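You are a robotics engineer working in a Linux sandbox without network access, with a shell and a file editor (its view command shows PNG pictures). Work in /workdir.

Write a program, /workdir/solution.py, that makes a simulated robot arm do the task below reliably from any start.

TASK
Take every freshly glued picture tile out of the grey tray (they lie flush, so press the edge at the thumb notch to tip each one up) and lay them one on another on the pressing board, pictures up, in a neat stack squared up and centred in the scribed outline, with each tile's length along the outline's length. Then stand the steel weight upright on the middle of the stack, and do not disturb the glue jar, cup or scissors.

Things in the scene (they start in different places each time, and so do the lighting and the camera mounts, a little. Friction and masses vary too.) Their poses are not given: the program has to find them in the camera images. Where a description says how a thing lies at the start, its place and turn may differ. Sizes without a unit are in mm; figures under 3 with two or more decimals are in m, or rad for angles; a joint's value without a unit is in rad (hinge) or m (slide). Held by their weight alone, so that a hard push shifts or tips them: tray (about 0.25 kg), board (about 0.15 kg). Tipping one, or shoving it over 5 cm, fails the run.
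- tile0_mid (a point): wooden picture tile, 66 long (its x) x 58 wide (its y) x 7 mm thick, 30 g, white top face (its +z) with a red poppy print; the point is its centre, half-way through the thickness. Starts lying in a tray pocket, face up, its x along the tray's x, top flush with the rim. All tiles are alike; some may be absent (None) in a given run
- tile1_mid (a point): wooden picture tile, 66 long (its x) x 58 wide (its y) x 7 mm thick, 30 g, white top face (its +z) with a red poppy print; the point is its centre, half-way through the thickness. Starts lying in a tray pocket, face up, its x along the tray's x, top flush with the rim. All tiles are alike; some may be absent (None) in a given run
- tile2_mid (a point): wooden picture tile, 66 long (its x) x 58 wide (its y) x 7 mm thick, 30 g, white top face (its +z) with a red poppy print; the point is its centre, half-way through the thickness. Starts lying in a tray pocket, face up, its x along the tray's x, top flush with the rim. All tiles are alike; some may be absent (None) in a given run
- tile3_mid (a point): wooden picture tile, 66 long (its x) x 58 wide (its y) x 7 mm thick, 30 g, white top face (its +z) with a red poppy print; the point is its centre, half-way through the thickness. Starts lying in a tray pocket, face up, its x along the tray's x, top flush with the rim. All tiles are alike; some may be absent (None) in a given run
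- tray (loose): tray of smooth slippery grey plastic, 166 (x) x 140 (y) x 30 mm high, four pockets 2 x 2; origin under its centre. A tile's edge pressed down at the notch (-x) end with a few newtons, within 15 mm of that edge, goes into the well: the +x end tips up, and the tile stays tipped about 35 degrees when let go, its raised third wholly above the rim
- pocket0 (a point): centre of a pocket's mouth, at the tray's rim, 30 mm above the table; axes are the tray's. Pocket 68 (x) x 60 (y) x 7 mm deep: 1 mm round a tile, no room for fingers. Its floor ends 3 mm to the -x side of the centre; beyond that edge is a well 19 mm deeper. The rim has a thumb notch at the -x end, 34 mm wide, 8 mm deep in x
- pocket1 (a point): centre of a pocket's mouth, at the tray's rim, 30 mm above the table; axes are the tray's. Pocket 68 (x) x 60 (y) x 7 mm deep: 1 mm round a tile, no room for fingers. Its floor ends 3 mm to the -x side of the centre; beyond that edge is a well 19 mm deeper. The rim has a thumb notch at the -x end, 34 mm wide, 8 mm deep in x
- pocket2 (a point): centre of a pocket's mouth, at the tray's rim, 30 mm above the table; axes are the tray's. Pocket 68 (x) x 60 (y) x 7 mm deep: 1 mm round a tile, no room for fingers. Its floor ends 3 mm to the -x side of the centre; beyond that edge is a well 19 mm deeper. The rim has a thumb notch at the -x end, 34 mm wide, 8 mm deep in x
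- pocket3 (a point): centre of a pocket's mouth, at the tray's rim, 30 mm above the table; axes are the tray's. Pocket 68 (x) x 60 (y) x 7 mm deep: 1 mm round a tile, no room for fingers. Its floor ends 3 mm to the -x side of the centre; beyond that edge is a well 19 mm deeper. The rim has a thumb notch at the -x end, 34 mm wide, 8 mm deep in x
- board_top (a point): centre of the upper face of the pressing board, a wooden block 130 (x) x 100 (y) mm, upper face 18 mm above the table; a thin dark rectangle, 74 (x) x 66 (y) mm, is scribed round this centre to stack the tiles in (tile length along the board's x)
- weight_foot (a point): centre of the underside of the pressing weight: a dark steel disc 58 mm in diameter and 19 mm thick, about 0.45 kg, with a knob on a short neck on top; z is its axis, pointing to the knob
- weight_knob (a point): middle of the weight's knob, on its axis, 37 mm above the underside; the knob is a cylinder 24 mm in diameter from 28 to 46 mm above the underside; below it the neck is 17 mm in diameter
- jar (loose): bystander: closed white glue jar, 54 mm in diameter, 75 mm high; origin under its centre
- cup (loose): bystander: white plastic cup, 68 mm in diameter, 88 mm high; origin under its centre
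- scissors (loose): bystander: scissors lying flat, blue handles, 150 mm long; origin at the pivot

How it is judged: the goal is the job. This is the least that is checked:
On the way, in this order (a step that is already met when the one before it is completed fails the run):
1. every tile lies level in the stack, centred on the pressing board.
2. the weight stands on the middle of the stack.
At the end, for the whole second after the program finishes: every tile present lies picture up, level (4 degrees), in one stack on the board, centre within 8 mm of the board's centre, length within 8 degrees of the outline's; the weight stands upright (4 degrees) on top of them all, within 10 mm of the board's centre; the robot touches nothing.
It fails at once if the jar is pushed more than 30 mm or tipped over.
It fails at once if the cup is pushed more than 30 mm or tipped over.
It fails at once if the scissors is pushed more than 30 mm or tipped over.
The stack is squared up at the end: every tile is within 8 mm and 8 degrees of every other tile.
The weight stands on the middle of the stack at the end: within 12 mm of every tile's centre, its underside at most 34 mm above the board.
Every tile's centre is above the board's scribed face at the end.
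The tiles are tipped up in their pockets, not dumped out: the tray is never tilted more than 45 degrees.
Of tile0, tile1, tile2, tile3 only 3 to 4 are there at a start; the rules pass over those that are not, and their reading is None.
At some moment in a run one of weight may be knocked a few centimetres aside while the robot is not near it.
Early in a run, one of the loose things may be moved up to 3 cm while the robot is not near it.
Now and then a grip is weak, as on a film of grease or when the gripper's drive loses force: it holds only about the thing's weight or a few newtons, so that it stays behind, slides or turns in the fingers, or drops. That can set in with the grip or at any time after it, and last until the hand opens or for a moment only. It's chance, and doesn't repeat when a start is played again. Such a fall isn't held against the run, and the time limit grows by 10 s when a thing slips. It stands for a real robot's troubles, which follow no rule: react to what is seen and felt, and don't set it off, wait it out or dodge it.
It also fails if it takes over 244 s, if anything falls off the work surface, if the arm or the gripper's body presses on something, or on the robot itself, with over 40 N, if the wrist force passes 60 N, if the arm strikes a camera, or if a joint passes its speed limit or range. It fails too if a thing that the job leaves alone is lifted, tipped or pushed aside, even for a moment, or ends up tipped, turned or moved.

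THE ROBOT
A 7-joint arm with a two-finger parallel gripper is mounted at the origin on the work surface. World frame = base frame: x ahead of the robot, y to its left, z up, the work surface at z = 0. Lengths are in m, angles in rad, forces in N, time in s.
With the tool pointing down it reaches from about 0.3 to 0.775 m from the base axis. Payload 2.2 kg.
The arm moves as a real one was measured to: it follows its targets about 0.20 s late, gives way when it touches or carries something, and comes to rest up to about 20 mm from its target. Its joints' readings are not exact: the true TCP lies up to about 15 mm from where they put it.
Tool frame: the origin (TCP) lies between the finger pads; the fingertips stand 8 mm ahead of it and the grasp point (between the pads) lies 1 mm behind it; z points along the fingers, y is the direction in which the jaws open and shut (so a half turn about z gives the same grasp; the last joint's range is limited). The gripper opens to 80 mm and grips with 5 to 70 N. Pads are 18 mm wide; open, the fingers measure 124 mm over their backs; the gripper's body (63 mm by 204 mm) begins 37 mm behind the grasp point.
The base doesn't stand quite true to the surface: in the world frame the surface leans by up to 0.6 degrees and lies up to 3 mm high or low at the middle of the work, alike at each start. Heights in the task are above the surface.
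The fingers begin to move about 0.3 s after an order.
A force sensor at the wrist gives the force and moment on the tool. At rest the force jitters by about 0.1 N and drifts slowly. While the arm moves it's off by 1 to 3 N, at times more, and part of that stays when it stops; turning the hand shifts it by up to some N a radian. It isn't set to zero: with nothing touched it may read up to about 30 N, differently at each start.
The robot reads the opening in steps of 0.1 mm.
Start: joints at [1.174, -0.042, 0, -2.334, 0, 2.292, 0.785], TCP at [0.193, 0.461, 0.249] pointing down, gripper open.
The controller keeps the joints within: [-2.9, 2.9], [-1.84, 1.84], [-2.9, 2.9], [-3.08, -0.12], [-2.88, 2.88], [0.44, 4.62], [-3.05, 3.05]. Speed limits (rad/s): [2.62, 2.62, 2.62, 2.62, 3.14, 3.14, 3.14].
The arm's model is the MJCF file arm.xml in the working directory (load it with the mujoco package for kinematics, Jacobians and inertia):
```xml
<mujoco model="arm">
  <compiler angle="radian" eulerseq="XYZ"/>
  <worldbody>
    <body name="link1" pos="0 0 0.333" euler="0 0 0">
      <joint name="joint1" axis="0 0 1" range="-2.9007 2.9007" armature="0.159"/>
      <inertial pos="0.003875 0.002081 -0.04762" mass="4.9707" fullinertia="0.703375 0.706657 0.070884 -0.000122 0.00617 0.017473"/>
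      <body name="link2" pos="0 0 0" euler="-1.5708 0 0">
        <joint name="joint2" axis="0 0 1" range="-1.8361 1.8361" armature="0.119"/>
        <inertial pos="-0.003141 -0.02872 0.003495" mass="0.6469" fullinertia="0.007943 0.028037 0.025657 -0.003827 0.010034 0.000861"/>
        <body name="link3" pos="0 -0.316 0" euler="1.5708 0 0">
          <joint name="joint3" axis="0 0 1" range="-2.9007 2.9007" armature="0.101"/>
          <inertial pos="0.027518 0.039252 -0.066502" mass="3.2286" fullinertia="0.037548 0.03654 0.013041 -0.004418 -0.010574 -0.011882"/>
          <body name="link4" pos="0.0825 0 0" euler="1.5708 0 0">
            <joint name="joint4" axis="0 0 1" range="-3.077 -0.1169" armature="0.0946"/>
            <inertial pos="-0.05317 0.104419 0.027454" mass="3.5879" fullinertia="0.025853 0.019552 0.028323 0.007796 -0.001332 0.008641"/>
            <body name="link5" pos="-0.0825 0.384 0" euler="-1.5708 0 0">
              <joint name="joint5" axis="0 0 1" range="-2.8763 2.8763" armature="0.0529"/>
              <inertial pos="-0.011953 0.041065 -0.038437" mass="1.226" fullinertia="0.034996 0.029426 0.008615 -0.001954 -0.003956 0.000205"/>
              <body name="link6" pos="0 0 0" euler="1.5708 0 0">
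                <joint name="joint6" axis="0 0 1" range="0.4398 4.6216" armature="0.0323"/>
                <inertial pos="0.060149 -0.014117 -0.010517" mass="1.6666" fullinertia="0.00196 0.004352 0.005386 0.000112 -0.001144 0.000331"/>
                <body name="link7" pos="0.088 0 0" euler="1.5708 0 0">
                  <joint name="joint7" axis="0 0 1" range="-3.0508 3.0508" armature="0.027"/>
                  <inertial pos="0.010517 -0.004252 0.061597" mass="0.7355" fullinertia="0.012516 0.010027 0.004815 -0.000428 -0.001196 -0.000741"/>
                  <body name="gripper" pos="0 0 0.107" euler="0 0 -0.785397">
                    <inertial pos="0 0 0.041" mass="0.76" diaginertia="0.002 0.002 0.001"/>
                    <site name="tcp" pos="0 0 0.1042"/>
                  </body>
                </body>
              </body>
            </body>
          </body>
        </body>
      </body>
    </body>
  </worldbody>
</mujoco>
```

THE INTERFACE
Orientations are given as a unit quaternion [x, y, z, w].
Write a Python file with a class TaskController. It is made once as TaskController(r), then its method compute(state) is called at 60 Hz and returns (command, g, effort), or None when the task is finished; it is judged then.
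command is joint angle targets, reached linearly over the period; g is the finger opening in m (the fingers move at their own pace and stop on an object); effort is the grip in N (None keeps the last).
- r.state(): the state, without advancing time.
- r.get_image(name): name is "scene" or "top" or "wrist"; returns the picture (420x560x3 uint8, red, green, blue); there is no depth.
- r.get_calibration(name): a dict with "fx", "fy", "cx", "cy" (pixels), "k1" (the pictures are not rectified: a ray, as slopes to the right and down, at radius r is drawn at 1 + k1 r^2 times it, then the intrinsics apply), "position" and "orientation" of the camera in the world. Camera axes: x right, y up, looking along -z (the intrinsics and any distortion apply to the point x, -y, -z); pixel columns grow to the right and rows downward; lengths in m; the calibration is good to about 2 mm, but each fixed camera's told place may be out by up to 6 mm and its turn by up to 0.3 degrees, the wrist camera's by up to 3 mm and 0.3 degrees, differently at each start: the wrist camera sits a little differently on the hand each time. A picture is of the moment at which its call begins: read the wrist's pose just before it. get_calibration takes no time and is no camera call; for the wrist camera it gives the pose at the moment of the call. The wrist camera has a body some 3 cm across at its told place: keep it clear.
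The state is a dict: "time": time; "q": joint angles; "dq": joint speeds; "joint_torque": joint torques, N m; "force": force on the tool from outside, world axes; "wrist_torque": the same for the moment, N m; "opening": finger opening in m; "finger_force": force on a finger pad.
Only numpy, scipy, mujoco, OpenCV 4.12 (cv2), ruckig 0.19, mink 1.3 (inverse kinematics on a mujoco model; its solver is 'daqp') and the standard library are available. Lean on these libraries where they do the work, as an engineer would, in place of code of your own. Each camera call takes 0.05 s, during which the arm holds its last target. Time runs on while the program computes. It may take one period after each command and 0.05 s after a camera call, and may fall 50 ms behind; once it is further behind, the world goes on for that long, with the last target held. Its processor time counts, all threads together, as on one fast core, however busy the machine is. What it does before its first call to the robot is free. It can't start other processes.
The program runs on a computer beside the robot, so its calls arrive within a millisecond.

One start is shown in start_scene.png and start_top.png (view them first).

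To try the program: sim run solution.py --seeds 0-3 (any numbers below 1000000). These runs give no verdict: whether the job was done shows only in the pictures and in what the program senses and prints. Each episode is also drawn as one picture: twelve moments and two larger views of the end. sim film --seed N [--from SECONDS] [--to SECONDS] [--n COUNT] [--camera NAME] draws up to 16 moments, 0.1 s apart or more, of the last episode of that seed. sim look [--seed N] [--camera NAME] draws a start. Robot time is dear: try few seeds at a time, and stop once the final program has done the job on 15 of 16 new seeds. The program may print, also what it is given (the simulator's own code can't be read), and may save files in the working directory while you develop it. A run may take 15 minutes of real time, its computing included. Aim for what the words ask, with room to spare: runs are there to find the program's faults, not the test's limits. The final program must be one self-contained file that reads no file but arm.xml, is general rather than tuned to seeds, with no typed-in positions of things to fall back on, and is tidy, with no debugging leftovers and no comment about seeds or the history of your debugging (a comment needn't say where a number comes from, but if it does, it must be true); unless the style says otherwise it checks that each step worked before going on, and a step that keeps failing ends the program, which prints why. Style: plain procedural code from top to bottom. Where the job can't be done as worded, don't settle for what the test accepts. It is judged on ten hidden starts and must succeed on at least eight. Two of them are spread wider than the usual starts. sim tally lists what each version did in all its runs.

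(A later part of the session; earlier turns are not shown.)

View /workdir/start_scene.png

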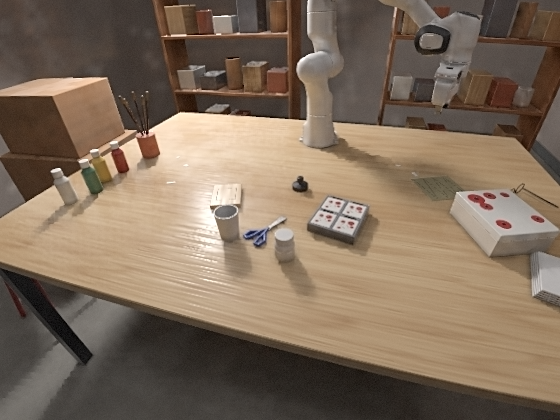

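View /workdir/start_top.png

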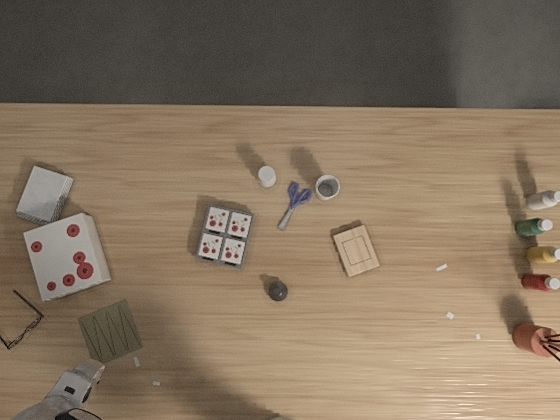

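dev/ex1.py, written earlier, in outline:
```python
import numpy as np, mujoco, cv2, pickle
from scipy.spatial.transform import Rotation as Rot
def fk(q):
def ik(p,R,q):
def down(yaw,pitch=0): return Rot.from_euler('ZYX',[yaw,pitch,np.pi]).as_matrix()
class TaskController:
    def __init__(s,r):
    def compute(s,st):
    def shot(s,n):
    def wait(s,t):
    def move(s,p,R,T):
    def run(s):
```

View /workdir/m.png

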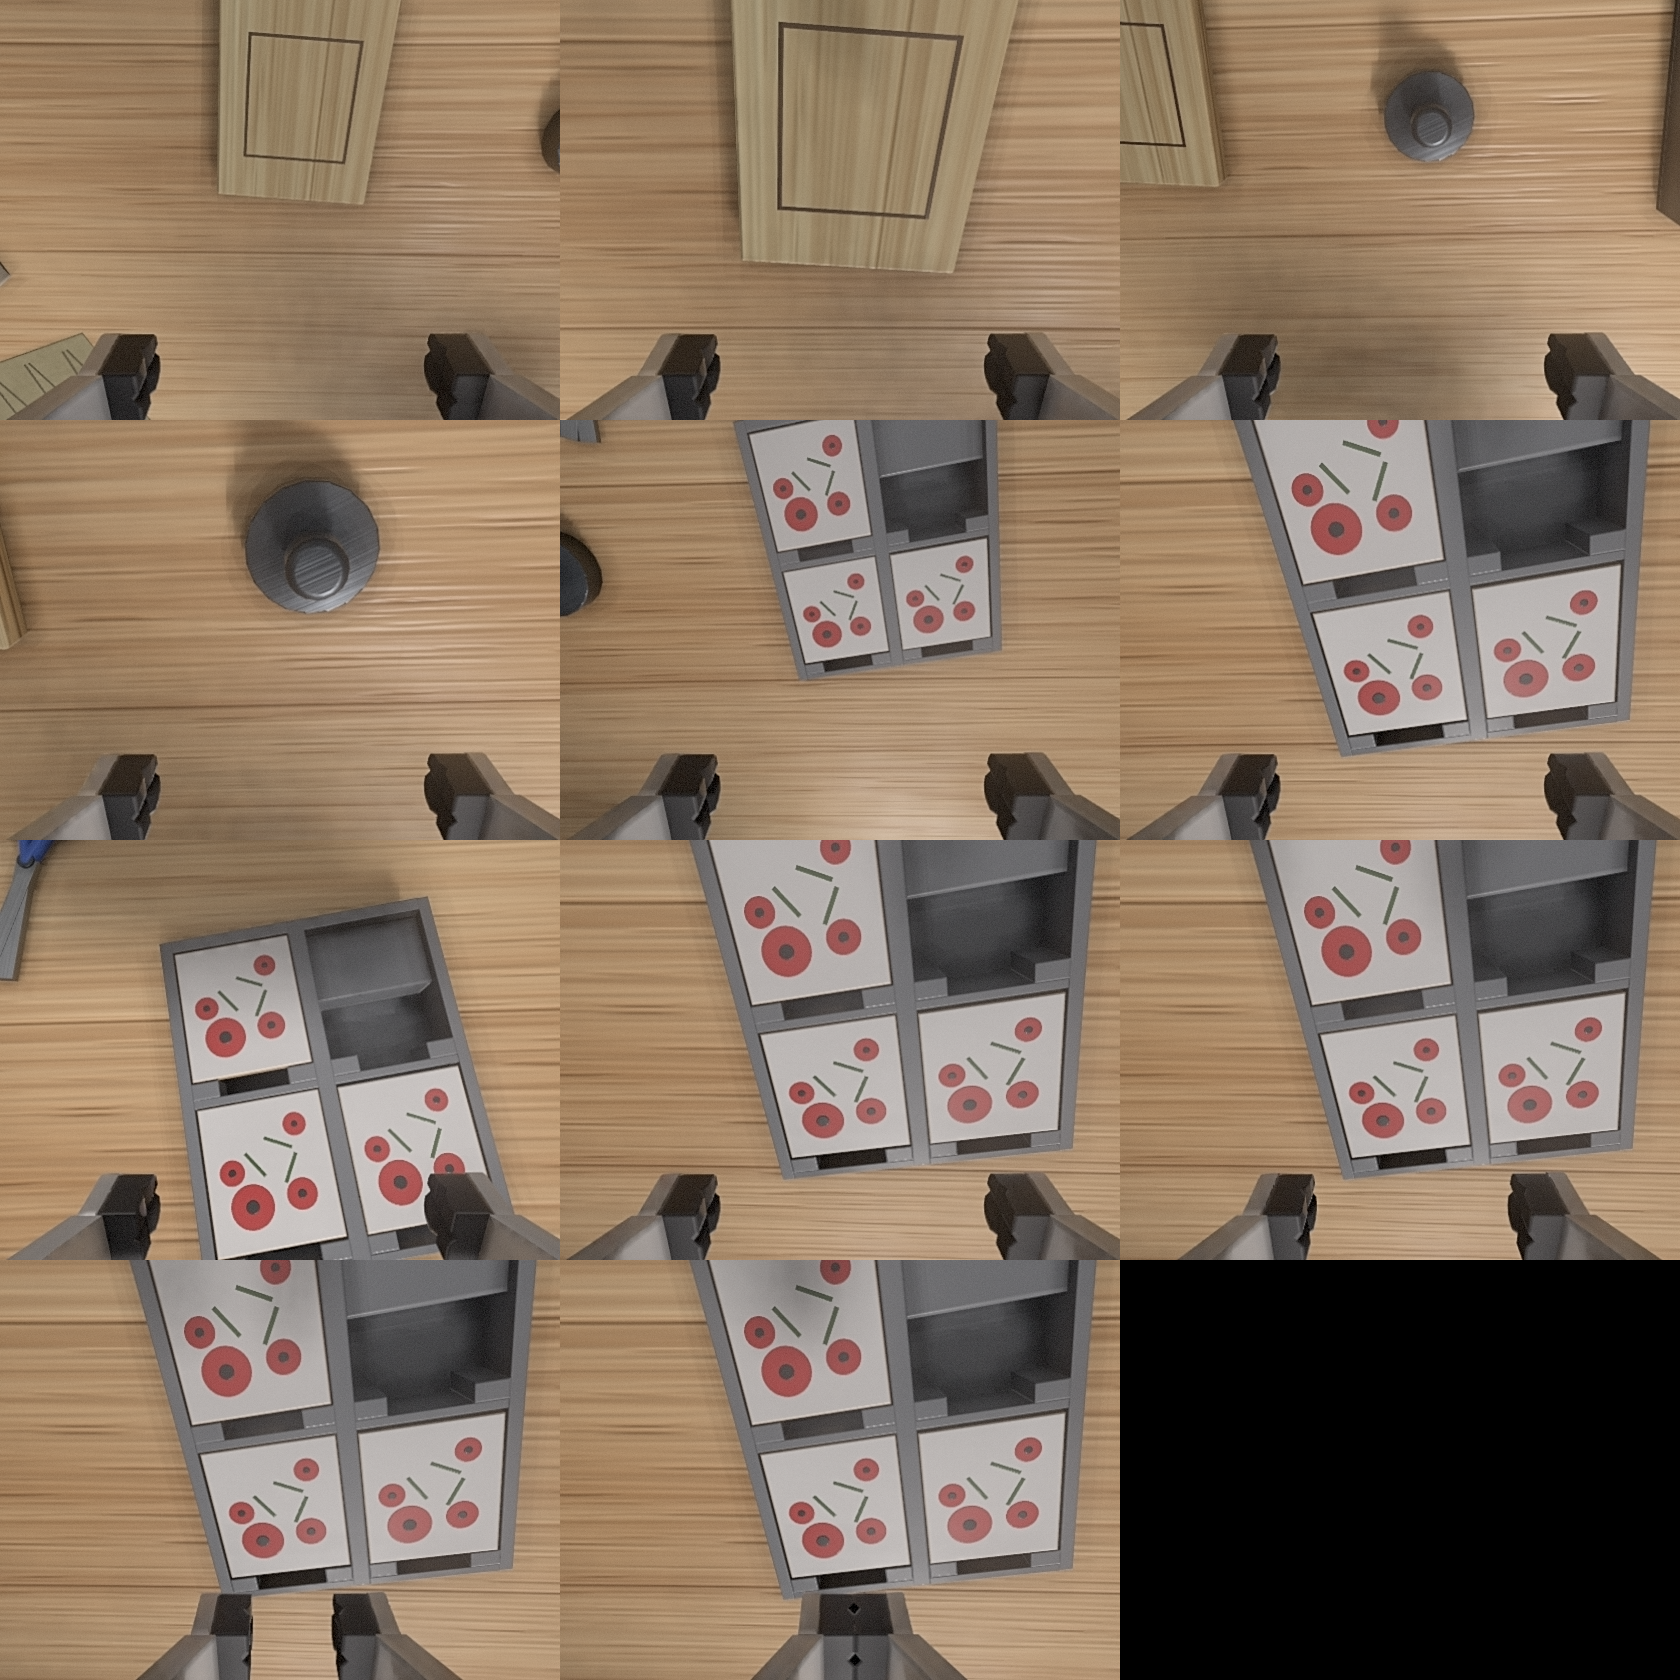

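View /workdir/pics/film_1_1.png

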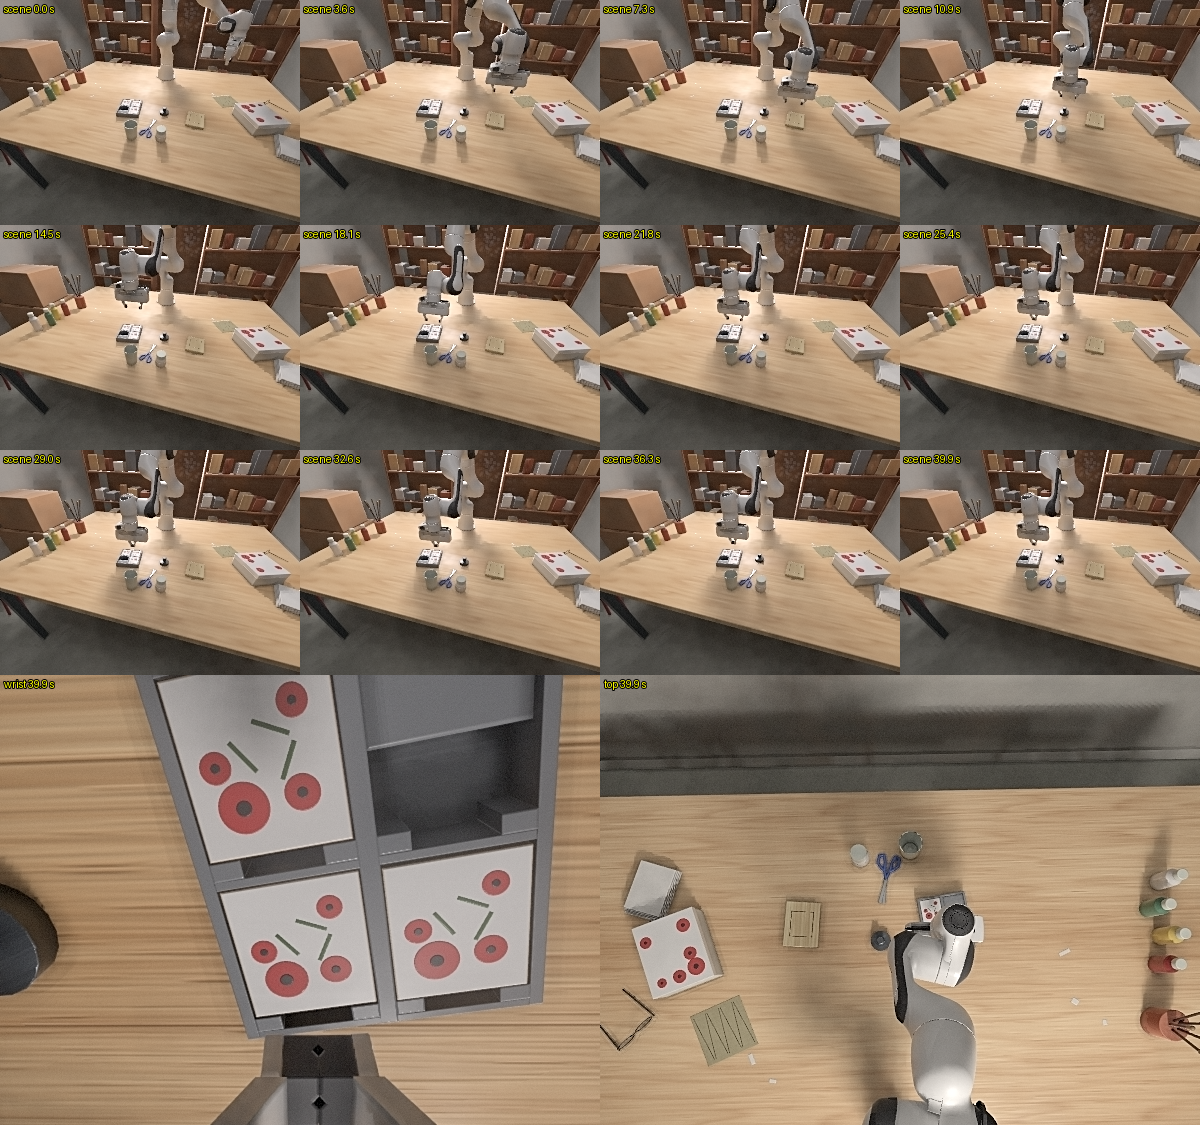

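```bash
cd /workdir; cat > dev/id1.py <<'E'
import sys; sys.path.insert(0,'dev')
from ex1 import *
np.set_printoptions(precision=3,suppress=True,linewidth=200)
log,shots=pickle.load(open('dev/ex1.pkl','rb'))
t=np.array([l['time'] for l in log]); q=np.array([l['q'] for l in log]); dq=np.array([l['dq'] for l in log]); c=np.array([l['cmd'] for l in log]); tau=np.array([l['joint_torque'] for l in log])
print(np.unique(np.diff(t).round(3),return_counts=True))
ddq=np.gradient(dq,t,axis=0)
G=[];JJ=[];MA=[]
for i in range(len(t)):
    D.qpos[:]=q[i];D.qvel[:]=dq[i];mujoco.mj_forward(M,D);G.append(D.qfrc_bias.copy())
    J=np.zeros((6,7)); mujoco.mj_jacSite(M,D,J[:3],J[3:],0);JJ.append(J)
    r=np.zeros(7); mujoco.mj_mulM(M,D,r,ddq[i]); MA.append(r)
G=np.array(G);JJ=np.array(JJ);MA=np.array(MA)
for i in range(0,len(t),60): print(t[i].round(1),(tau-G)[i],(c-q)[i]*1000)
Kq=np.array([40,30,50,25,35,25,10]);Kqd=np.array([4,6,5,5,3,2,1]);Kx=np.diag([750,750,750,15,15,15]);Kxd=np.diag([37,37,37,2,2,2])
for d in (0,.017,.033,.05,.067,.083):
    cd=np.array([np.interp(t-d,t+1/60,c[:,j]) for j in range(7)]).T; e=cd-q
    out=[]
    for j in range(7):
        A=np.c_[e[:,j],np.einsum('na,nab,nb->n',JJ[:,:3,j],JJ[:,:3],e),np.einsum('na,nab,nb->n',JJ[:,3:,j],JJ[:,3:],e),-dq[:,j],-np.einsum('na,nab,nb->n',JJ[:,:3,j],JJ[:,:3],dq),-np.einsum('na,nab,nb->n',JJ[:,3:,j],JJ[:,3:],dq),np.ones(len(t))]
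        x=np.linalg.lstsq(A,(tau-G)[:,j],rcond=None)[0]; print(d,j,x,np.std(A@x-(tau-G)[:,j]).round(3))
E
python dev/id1.py; python -c "
import pickle,cv2,numpy as np
log,shots=pickle.load(open('dev/ex1.pkl','rb'))
w=[s[3][...,::-1] for s in shots if s[0]=='wrist']
cv2.imwrite('m.png',cv2.resize(np.vstack([w[i][315:,60:510] for i in (8,9,10,11)]),None,fx=3.5,fy=3.5,interpolation=cv2.INTER_CUBIC))"
```

View /workdir/m.png

```text
(array([0.017, 0.067, 0.167]), array([2255,   11,    1]))
0.0 [ 0.048 -0.897  0.153  0.985  0.039  0.286  0.051] [-0.001  0.     0.    -0.    -0.     0.     0.001]
1.2 [-1.212 -0.517 -0.992  0.853  0.003  1.05   0.386] [-74.164  16.602   2.957   6.436  -0.487  31.229  49.339]
2.2 [ 0.019 -1.056  0.241  2.38   0.03   0.89   0.373] [-67.521  91.331   6.859 113.802  -0.364  -6.318  85.832]
3.2 [ 0.121 -1.603  0.698  2.229  0.198 -0.212  0.278] [ -6.009  11.85    6.861  36.318  -0.061 -25.816  21.007]
4.2 [-0.127 -1.275  0.529  2.266  0.2   -0.145  0.316] [ -5.58    7.25    6.86   28.837  -0.063 -22.593  15.694]
5.2 [-0.153 -2.364  0.564  1.919  0.292  1.049  0.346] [-5.584 32.577  6.862 13.384 -0.094 43.265 15.446]
6.2 [-0.067 -1.731  0.523  2.069  0.173  0.91   0.373] [-5.584  1.364  6.861 12.2   -0.096 12.646 15.291]
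7.2 [-1.3   -4.717 -0.647  0.665 -0.091  0.447 -0.422] [ -51.524 -112.382    6.862 -100.468   -0.072    5.586  -56.546]
8.2 [ 0.342 -2.517  0.775  0.439 -0.251 -0.315 -0.334] [-20.609 -52.875   6.86  -31.934  -0.032 -17.198 -29.943]
9.2 [-0.146 -3.243  0.575  0.504 -0.193 -0.196 -0.402] [ -8.351 -31.159   6.862 -14.195  -0.032 -12.031 -15.174]
10.3 [-0.205 -0.338  0.48   0.345 -0.146  1.012 -0.343] [ -8.357  59.467   6.862  -2.77   -0.067  82.227 -15.15 ]
11.3 [-0.243 -1.576  0.467  1.306 -0.272  1.    -0.266] [ -8.354  -5.002   6.861   1.919  -0.077  17.004 -15.145]
12.4 [-1.69  -3.99  -0.768  2.257  0.002  0.657 -0.39 ] [-56.081 -41.74    6.861  -4.456  -0.068 -14.944 -61.774]
13.4 [ 0.201 -2.94   0.562  1.886 -0.22  -0.23  -0.314] [-42.916 -15.265   6.859  38.877  -0.045 -53.756 -52.954]
14.4 [-0.222 -2.789  0.482  2.069 -0.107 -0.24  -0.345] [ -8.546 -12.777   6.859  12.423  -0.043 -24.013 -15.232]
15.4 [-0.238  0.798  0.42  -0.469 -0.243  0.905 -0.27 ] [ -8.542  52.033   6.864  -6.561  -0.062  73.596 -15.203]
16.4 [-0.217 -1.807  0.459  1.279 -0.093  0.962 -0.315] [ -8.548  -5.429   6.862   1.358  -0.079  16.939 -15.187]
17.4 [-0.718 -1.495  0.142 -0.257  0.665  1.02  -0.371] [ -9.857 -24.919   6.861 -56.491  37.808 113.31  -47.048]
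18.4 [-1.418 -0.28  -1.234  0.556  0.981  0.193 -0.38 ] [ -19.008    8.852    0.277   45.368  533.102   -6.243 -563.08 ]
19.4 [ 0.205 -0.963  0.343  1.857  0.873 -0.433 -0.361] [ -3.276   3.709   0.412  20.357  27.692  -3.583 -31.509]
20.5 [ 0.51  -5.952  0.356  3.551 -1.053 -0.183  0.367] [ -56.298  -46.284    1.338   28.252 -733.987 -204.046  705.731]
21.5 [-0.284 -1.193 -0.236  1.79  -0.88  -0.234  0.419] [ -1.48    5.009  -1.041  24.017 -22.596 -21.18   25.25 ]
22.6 [-0.36  -1.033 -0.315  1.837 -0.886 -0.291  0.387] [ -1.479   4.376  -1.042  23.371 -22.522 -20.945  25.075]
23.6 [-0.268 -1.051 -0.189  1.942 -0.821 -0.225  0.33 ] [ -1.481   4.376  -1.04   23.367 -22.523 -20.94   25.073]
24.6 [-0.334 -1.07  -0.186  1.951 -0.846 -0.314  0.418] [ -1.48    4.374  -1.042  23.367 -22.522 -20.938  25.07 ]
25.6 [-0.299 -1.013 -0.332  1.843 -0.772 -0.221  0.301] [ -1.479   4.379  -1.038  23.365 -22.521 -20.938  25.069]
26.7 [ 0.062 -0.989 -0.015  1.765 -0.831 -0.134  0.36 ] [  0.991  13.554  -1.039  37.495 -22.231 -26.061  26.854]
27.7 [ 1.01  -0.951  0.751  1.791 -0.787 -0.208  0.328] [  5.749   8.896  -1.044  30.025 -21.134 -22.959  28.706]
28.7 [ 0.973 -1.069  0.727  1.982 -0.844 -0.321  0.374] [  5.07    1.276  -1.043  17.732 -21.049 -18.02   27.816]
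29.7 [-0.33  -3.22  -0.469  0.315 -0.788  0.539  0.303] [ -1.594 -31.741  -1.041 -24.431 -21.046  10.632  21.153]
30.7 [ 0.295 -3.232  0.153  0.329 -0.749  0.576  0.429] [  4.357 -33.201  -1.042 -26.431 -21.043  11.791  27.095]
31.7 [ 0.874 -3.234  0.527  0.292 -0.863  0.798  0.283] [  9.151 -33.047  -1.043 -27.563 -20.926  16.528  31.799]
32.7 [ 0.97  -3.288  0.6    0.367 -0.801  0.873  0.372] [  6.068 -31.674  -1.043 -25.778 -20.878  16.822  28.365]
33.7 [-0.095 -3.183  0.122  1.253 -0.825  0.757 -0.344] [ -2.906 -22.813   0.533 -10.723 -14.806  10.63   -5.965]
34.7 [-0.089 -3.265  0.013  1.422 -0.757  0.875 -0.32 ] [ -2.907 -25.446   0.533 -10.836 -14.738   8.014  -5.964]
35.7 [-0.035 -3.279  0.133  0.777 -0.741 -0.328 -0.33 ] [ -2.905 -35.962   0.53  -11.165 -14.727 -22.921  -5.976]
36.7 [-0.015 -3.29   0.104  0.817 -0.799 -0.128 -0.357] [ -2.905 -29.402   0.532 -11.004 -14.726 -17.282  -5.976]
37.7 [-0.058 -1.681  0.089  0.999 -0.8    1.007 -0.356] [ -2.906  -3.861   0.531  -3.381 -14.736  22.06   -5.967]
0 0 [67.894 63.025 -3.175  7.839 19.714 -0.734  0.22 ] 0.312
0 1 [ 47.24  118.595  12.514  12.255  -3.192   2.149  -0.872] 0.372
0 2 [ 63.762  98.495  -3.522 -49.741   9.807  -0.819   0.11 ] 0.408
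0 3 [27.772 81.89   4.733  5.629 -2.411  0.581  0.857] 0.326
0 4 [   6.276 -539.149    7.372    1.039 -101.504   -0.429   -0.369] 0.384
0 5 [ 10.058 149.192  26.368   1.271  17.661   5.181  -0.104] 0.171
0 6 [ 2.683  0.    16.962  0.76   0.     2.782  0.008] 0.186
0.017 0 [72.315 88.251 -0.227  7.465 22.184 -0.046  0.239] 0.293
0.017 1 [ 48.049 136.77   12.28   11.837  -1.388   1.805  -0.783] 0.346
0.017 2 [ 59.299 112.488  -1.384 -47.274  10.197  -0.31    0.127] 0.401
0.017 3 [28.663 98.39   6.784  5.626 -1.539  0.806  0.769] 0.314
0.017 4 [   7.554 -677.752    7.477    1.237 -117.187   -0.687   -0.364] 0.377
0.017 5 [ 12.308 147.426  25.496   1.622  15.152   4.409  -0.084] 0.142
0.017 6 [ 2.877  0.    17.743  0.781  0.     2.662  0.007] 0.179
0.033 0 [ 76.819 116.896   3.001   7.027  24.351   0.606   0.26 ] 0.276
0.033 1 [ 48.453 155.997  12.139  11.303   0.281   1.483  -0.694] 0.326
0.033 2 [ 54.622 127.935   0.816 -45.893  10.458   0.144   0.146] 0.393
0.033 3 [ 28.939 116.525   8.238   5.425  -0.515   0.851   0.684] 0.308
0.033 4 [   8.723 -827.833    7.776    1.373 -129.931   -0.879   -0.361] 0.371
0.033 5 [ 14.49  145.321  24.183   1.878  12.867   3.656  -0.06 ] 0.116
0.033 6 [ 2.974 -0.    18.415  0.771  0.     2.517  0.007] 0.175
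0.05 0 [ 81.7   152.805   6.837   6.427  26.236   1.269   0.285] 0.263
0.05 1 [ 48.498 178.376  12.132  10.598   1.876   1.153  -0.594] 0.311
0.05 2 [ 49.313 146.63    3.25  -45.533  10.499   0.571   0.168] 0.385
0.05 3 [ 28.441 137.902   8.909   4.962   0.716   0.681   0.597] 0.311
0.05 4 [   9.545 -979.146    8.531    1.383 -135.591   -0.949   -0.359] 0.367
0.05 5 [ 16.669 142.844  22.505   2.031  10.625   2.892  -0.031] 0.091
0.05 6 [ 2.962  0.    19.059  0.728 -0.     2.332  0.008] 0.172
0.067 0 [ 86.051 193.722  10.882   5.618  27.338   1.843   0.311] 0.262
0.067 1 [ 48.194 201.965  12.28    9.774   3.081   0.838  -0.491] 0.305
0.067 2 [ 43.938 167.      5.635 -46.324  10.123   0.912   0.192] 0.378
0.067 3 [ 27.056 159.83    8.445   4.247   1.878   0.302   0.522] 0.325
0.067 4 [    9.571 -1080.657     9.842     1.207  -128.247    -0.837    -0.359] 0.368
0.067 5 [ 18.498 140.388  20.81    2.039   8.665   2.216  -0.004] 0.072
0.067 6 [ 2.825  0.    19.636  0.655 -0.     2.118  0.01 ] 0.172
0.083 0 [ 88.683 234.98   14.554   4.596  27.282   2.243   0.332] 0.278
0.083 1 [ 47.68  224.087  12.536   8.921   3.654   0.553  -0.397] 0.308
0.083 2 [ 39.141 186.623   7.688 -48.011   9.225   1.132   0.214] 0.374
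0.083 3 [ 25.057 178.923   6.998   3.403   2.636  -0.175   0.472] 0.347
0.083 4 [    8.862 -1111.239    11.427     0.91   -110.221    -0.617    -0.361] 0.374
0.083 5 [ 19.774 138.26   19.415   1.914   7.107   1.685   0.018] 0.064
0.083 6 [ 2.598  0.    20.125  0.568 -0.     1.894  0.012] 0.174
```

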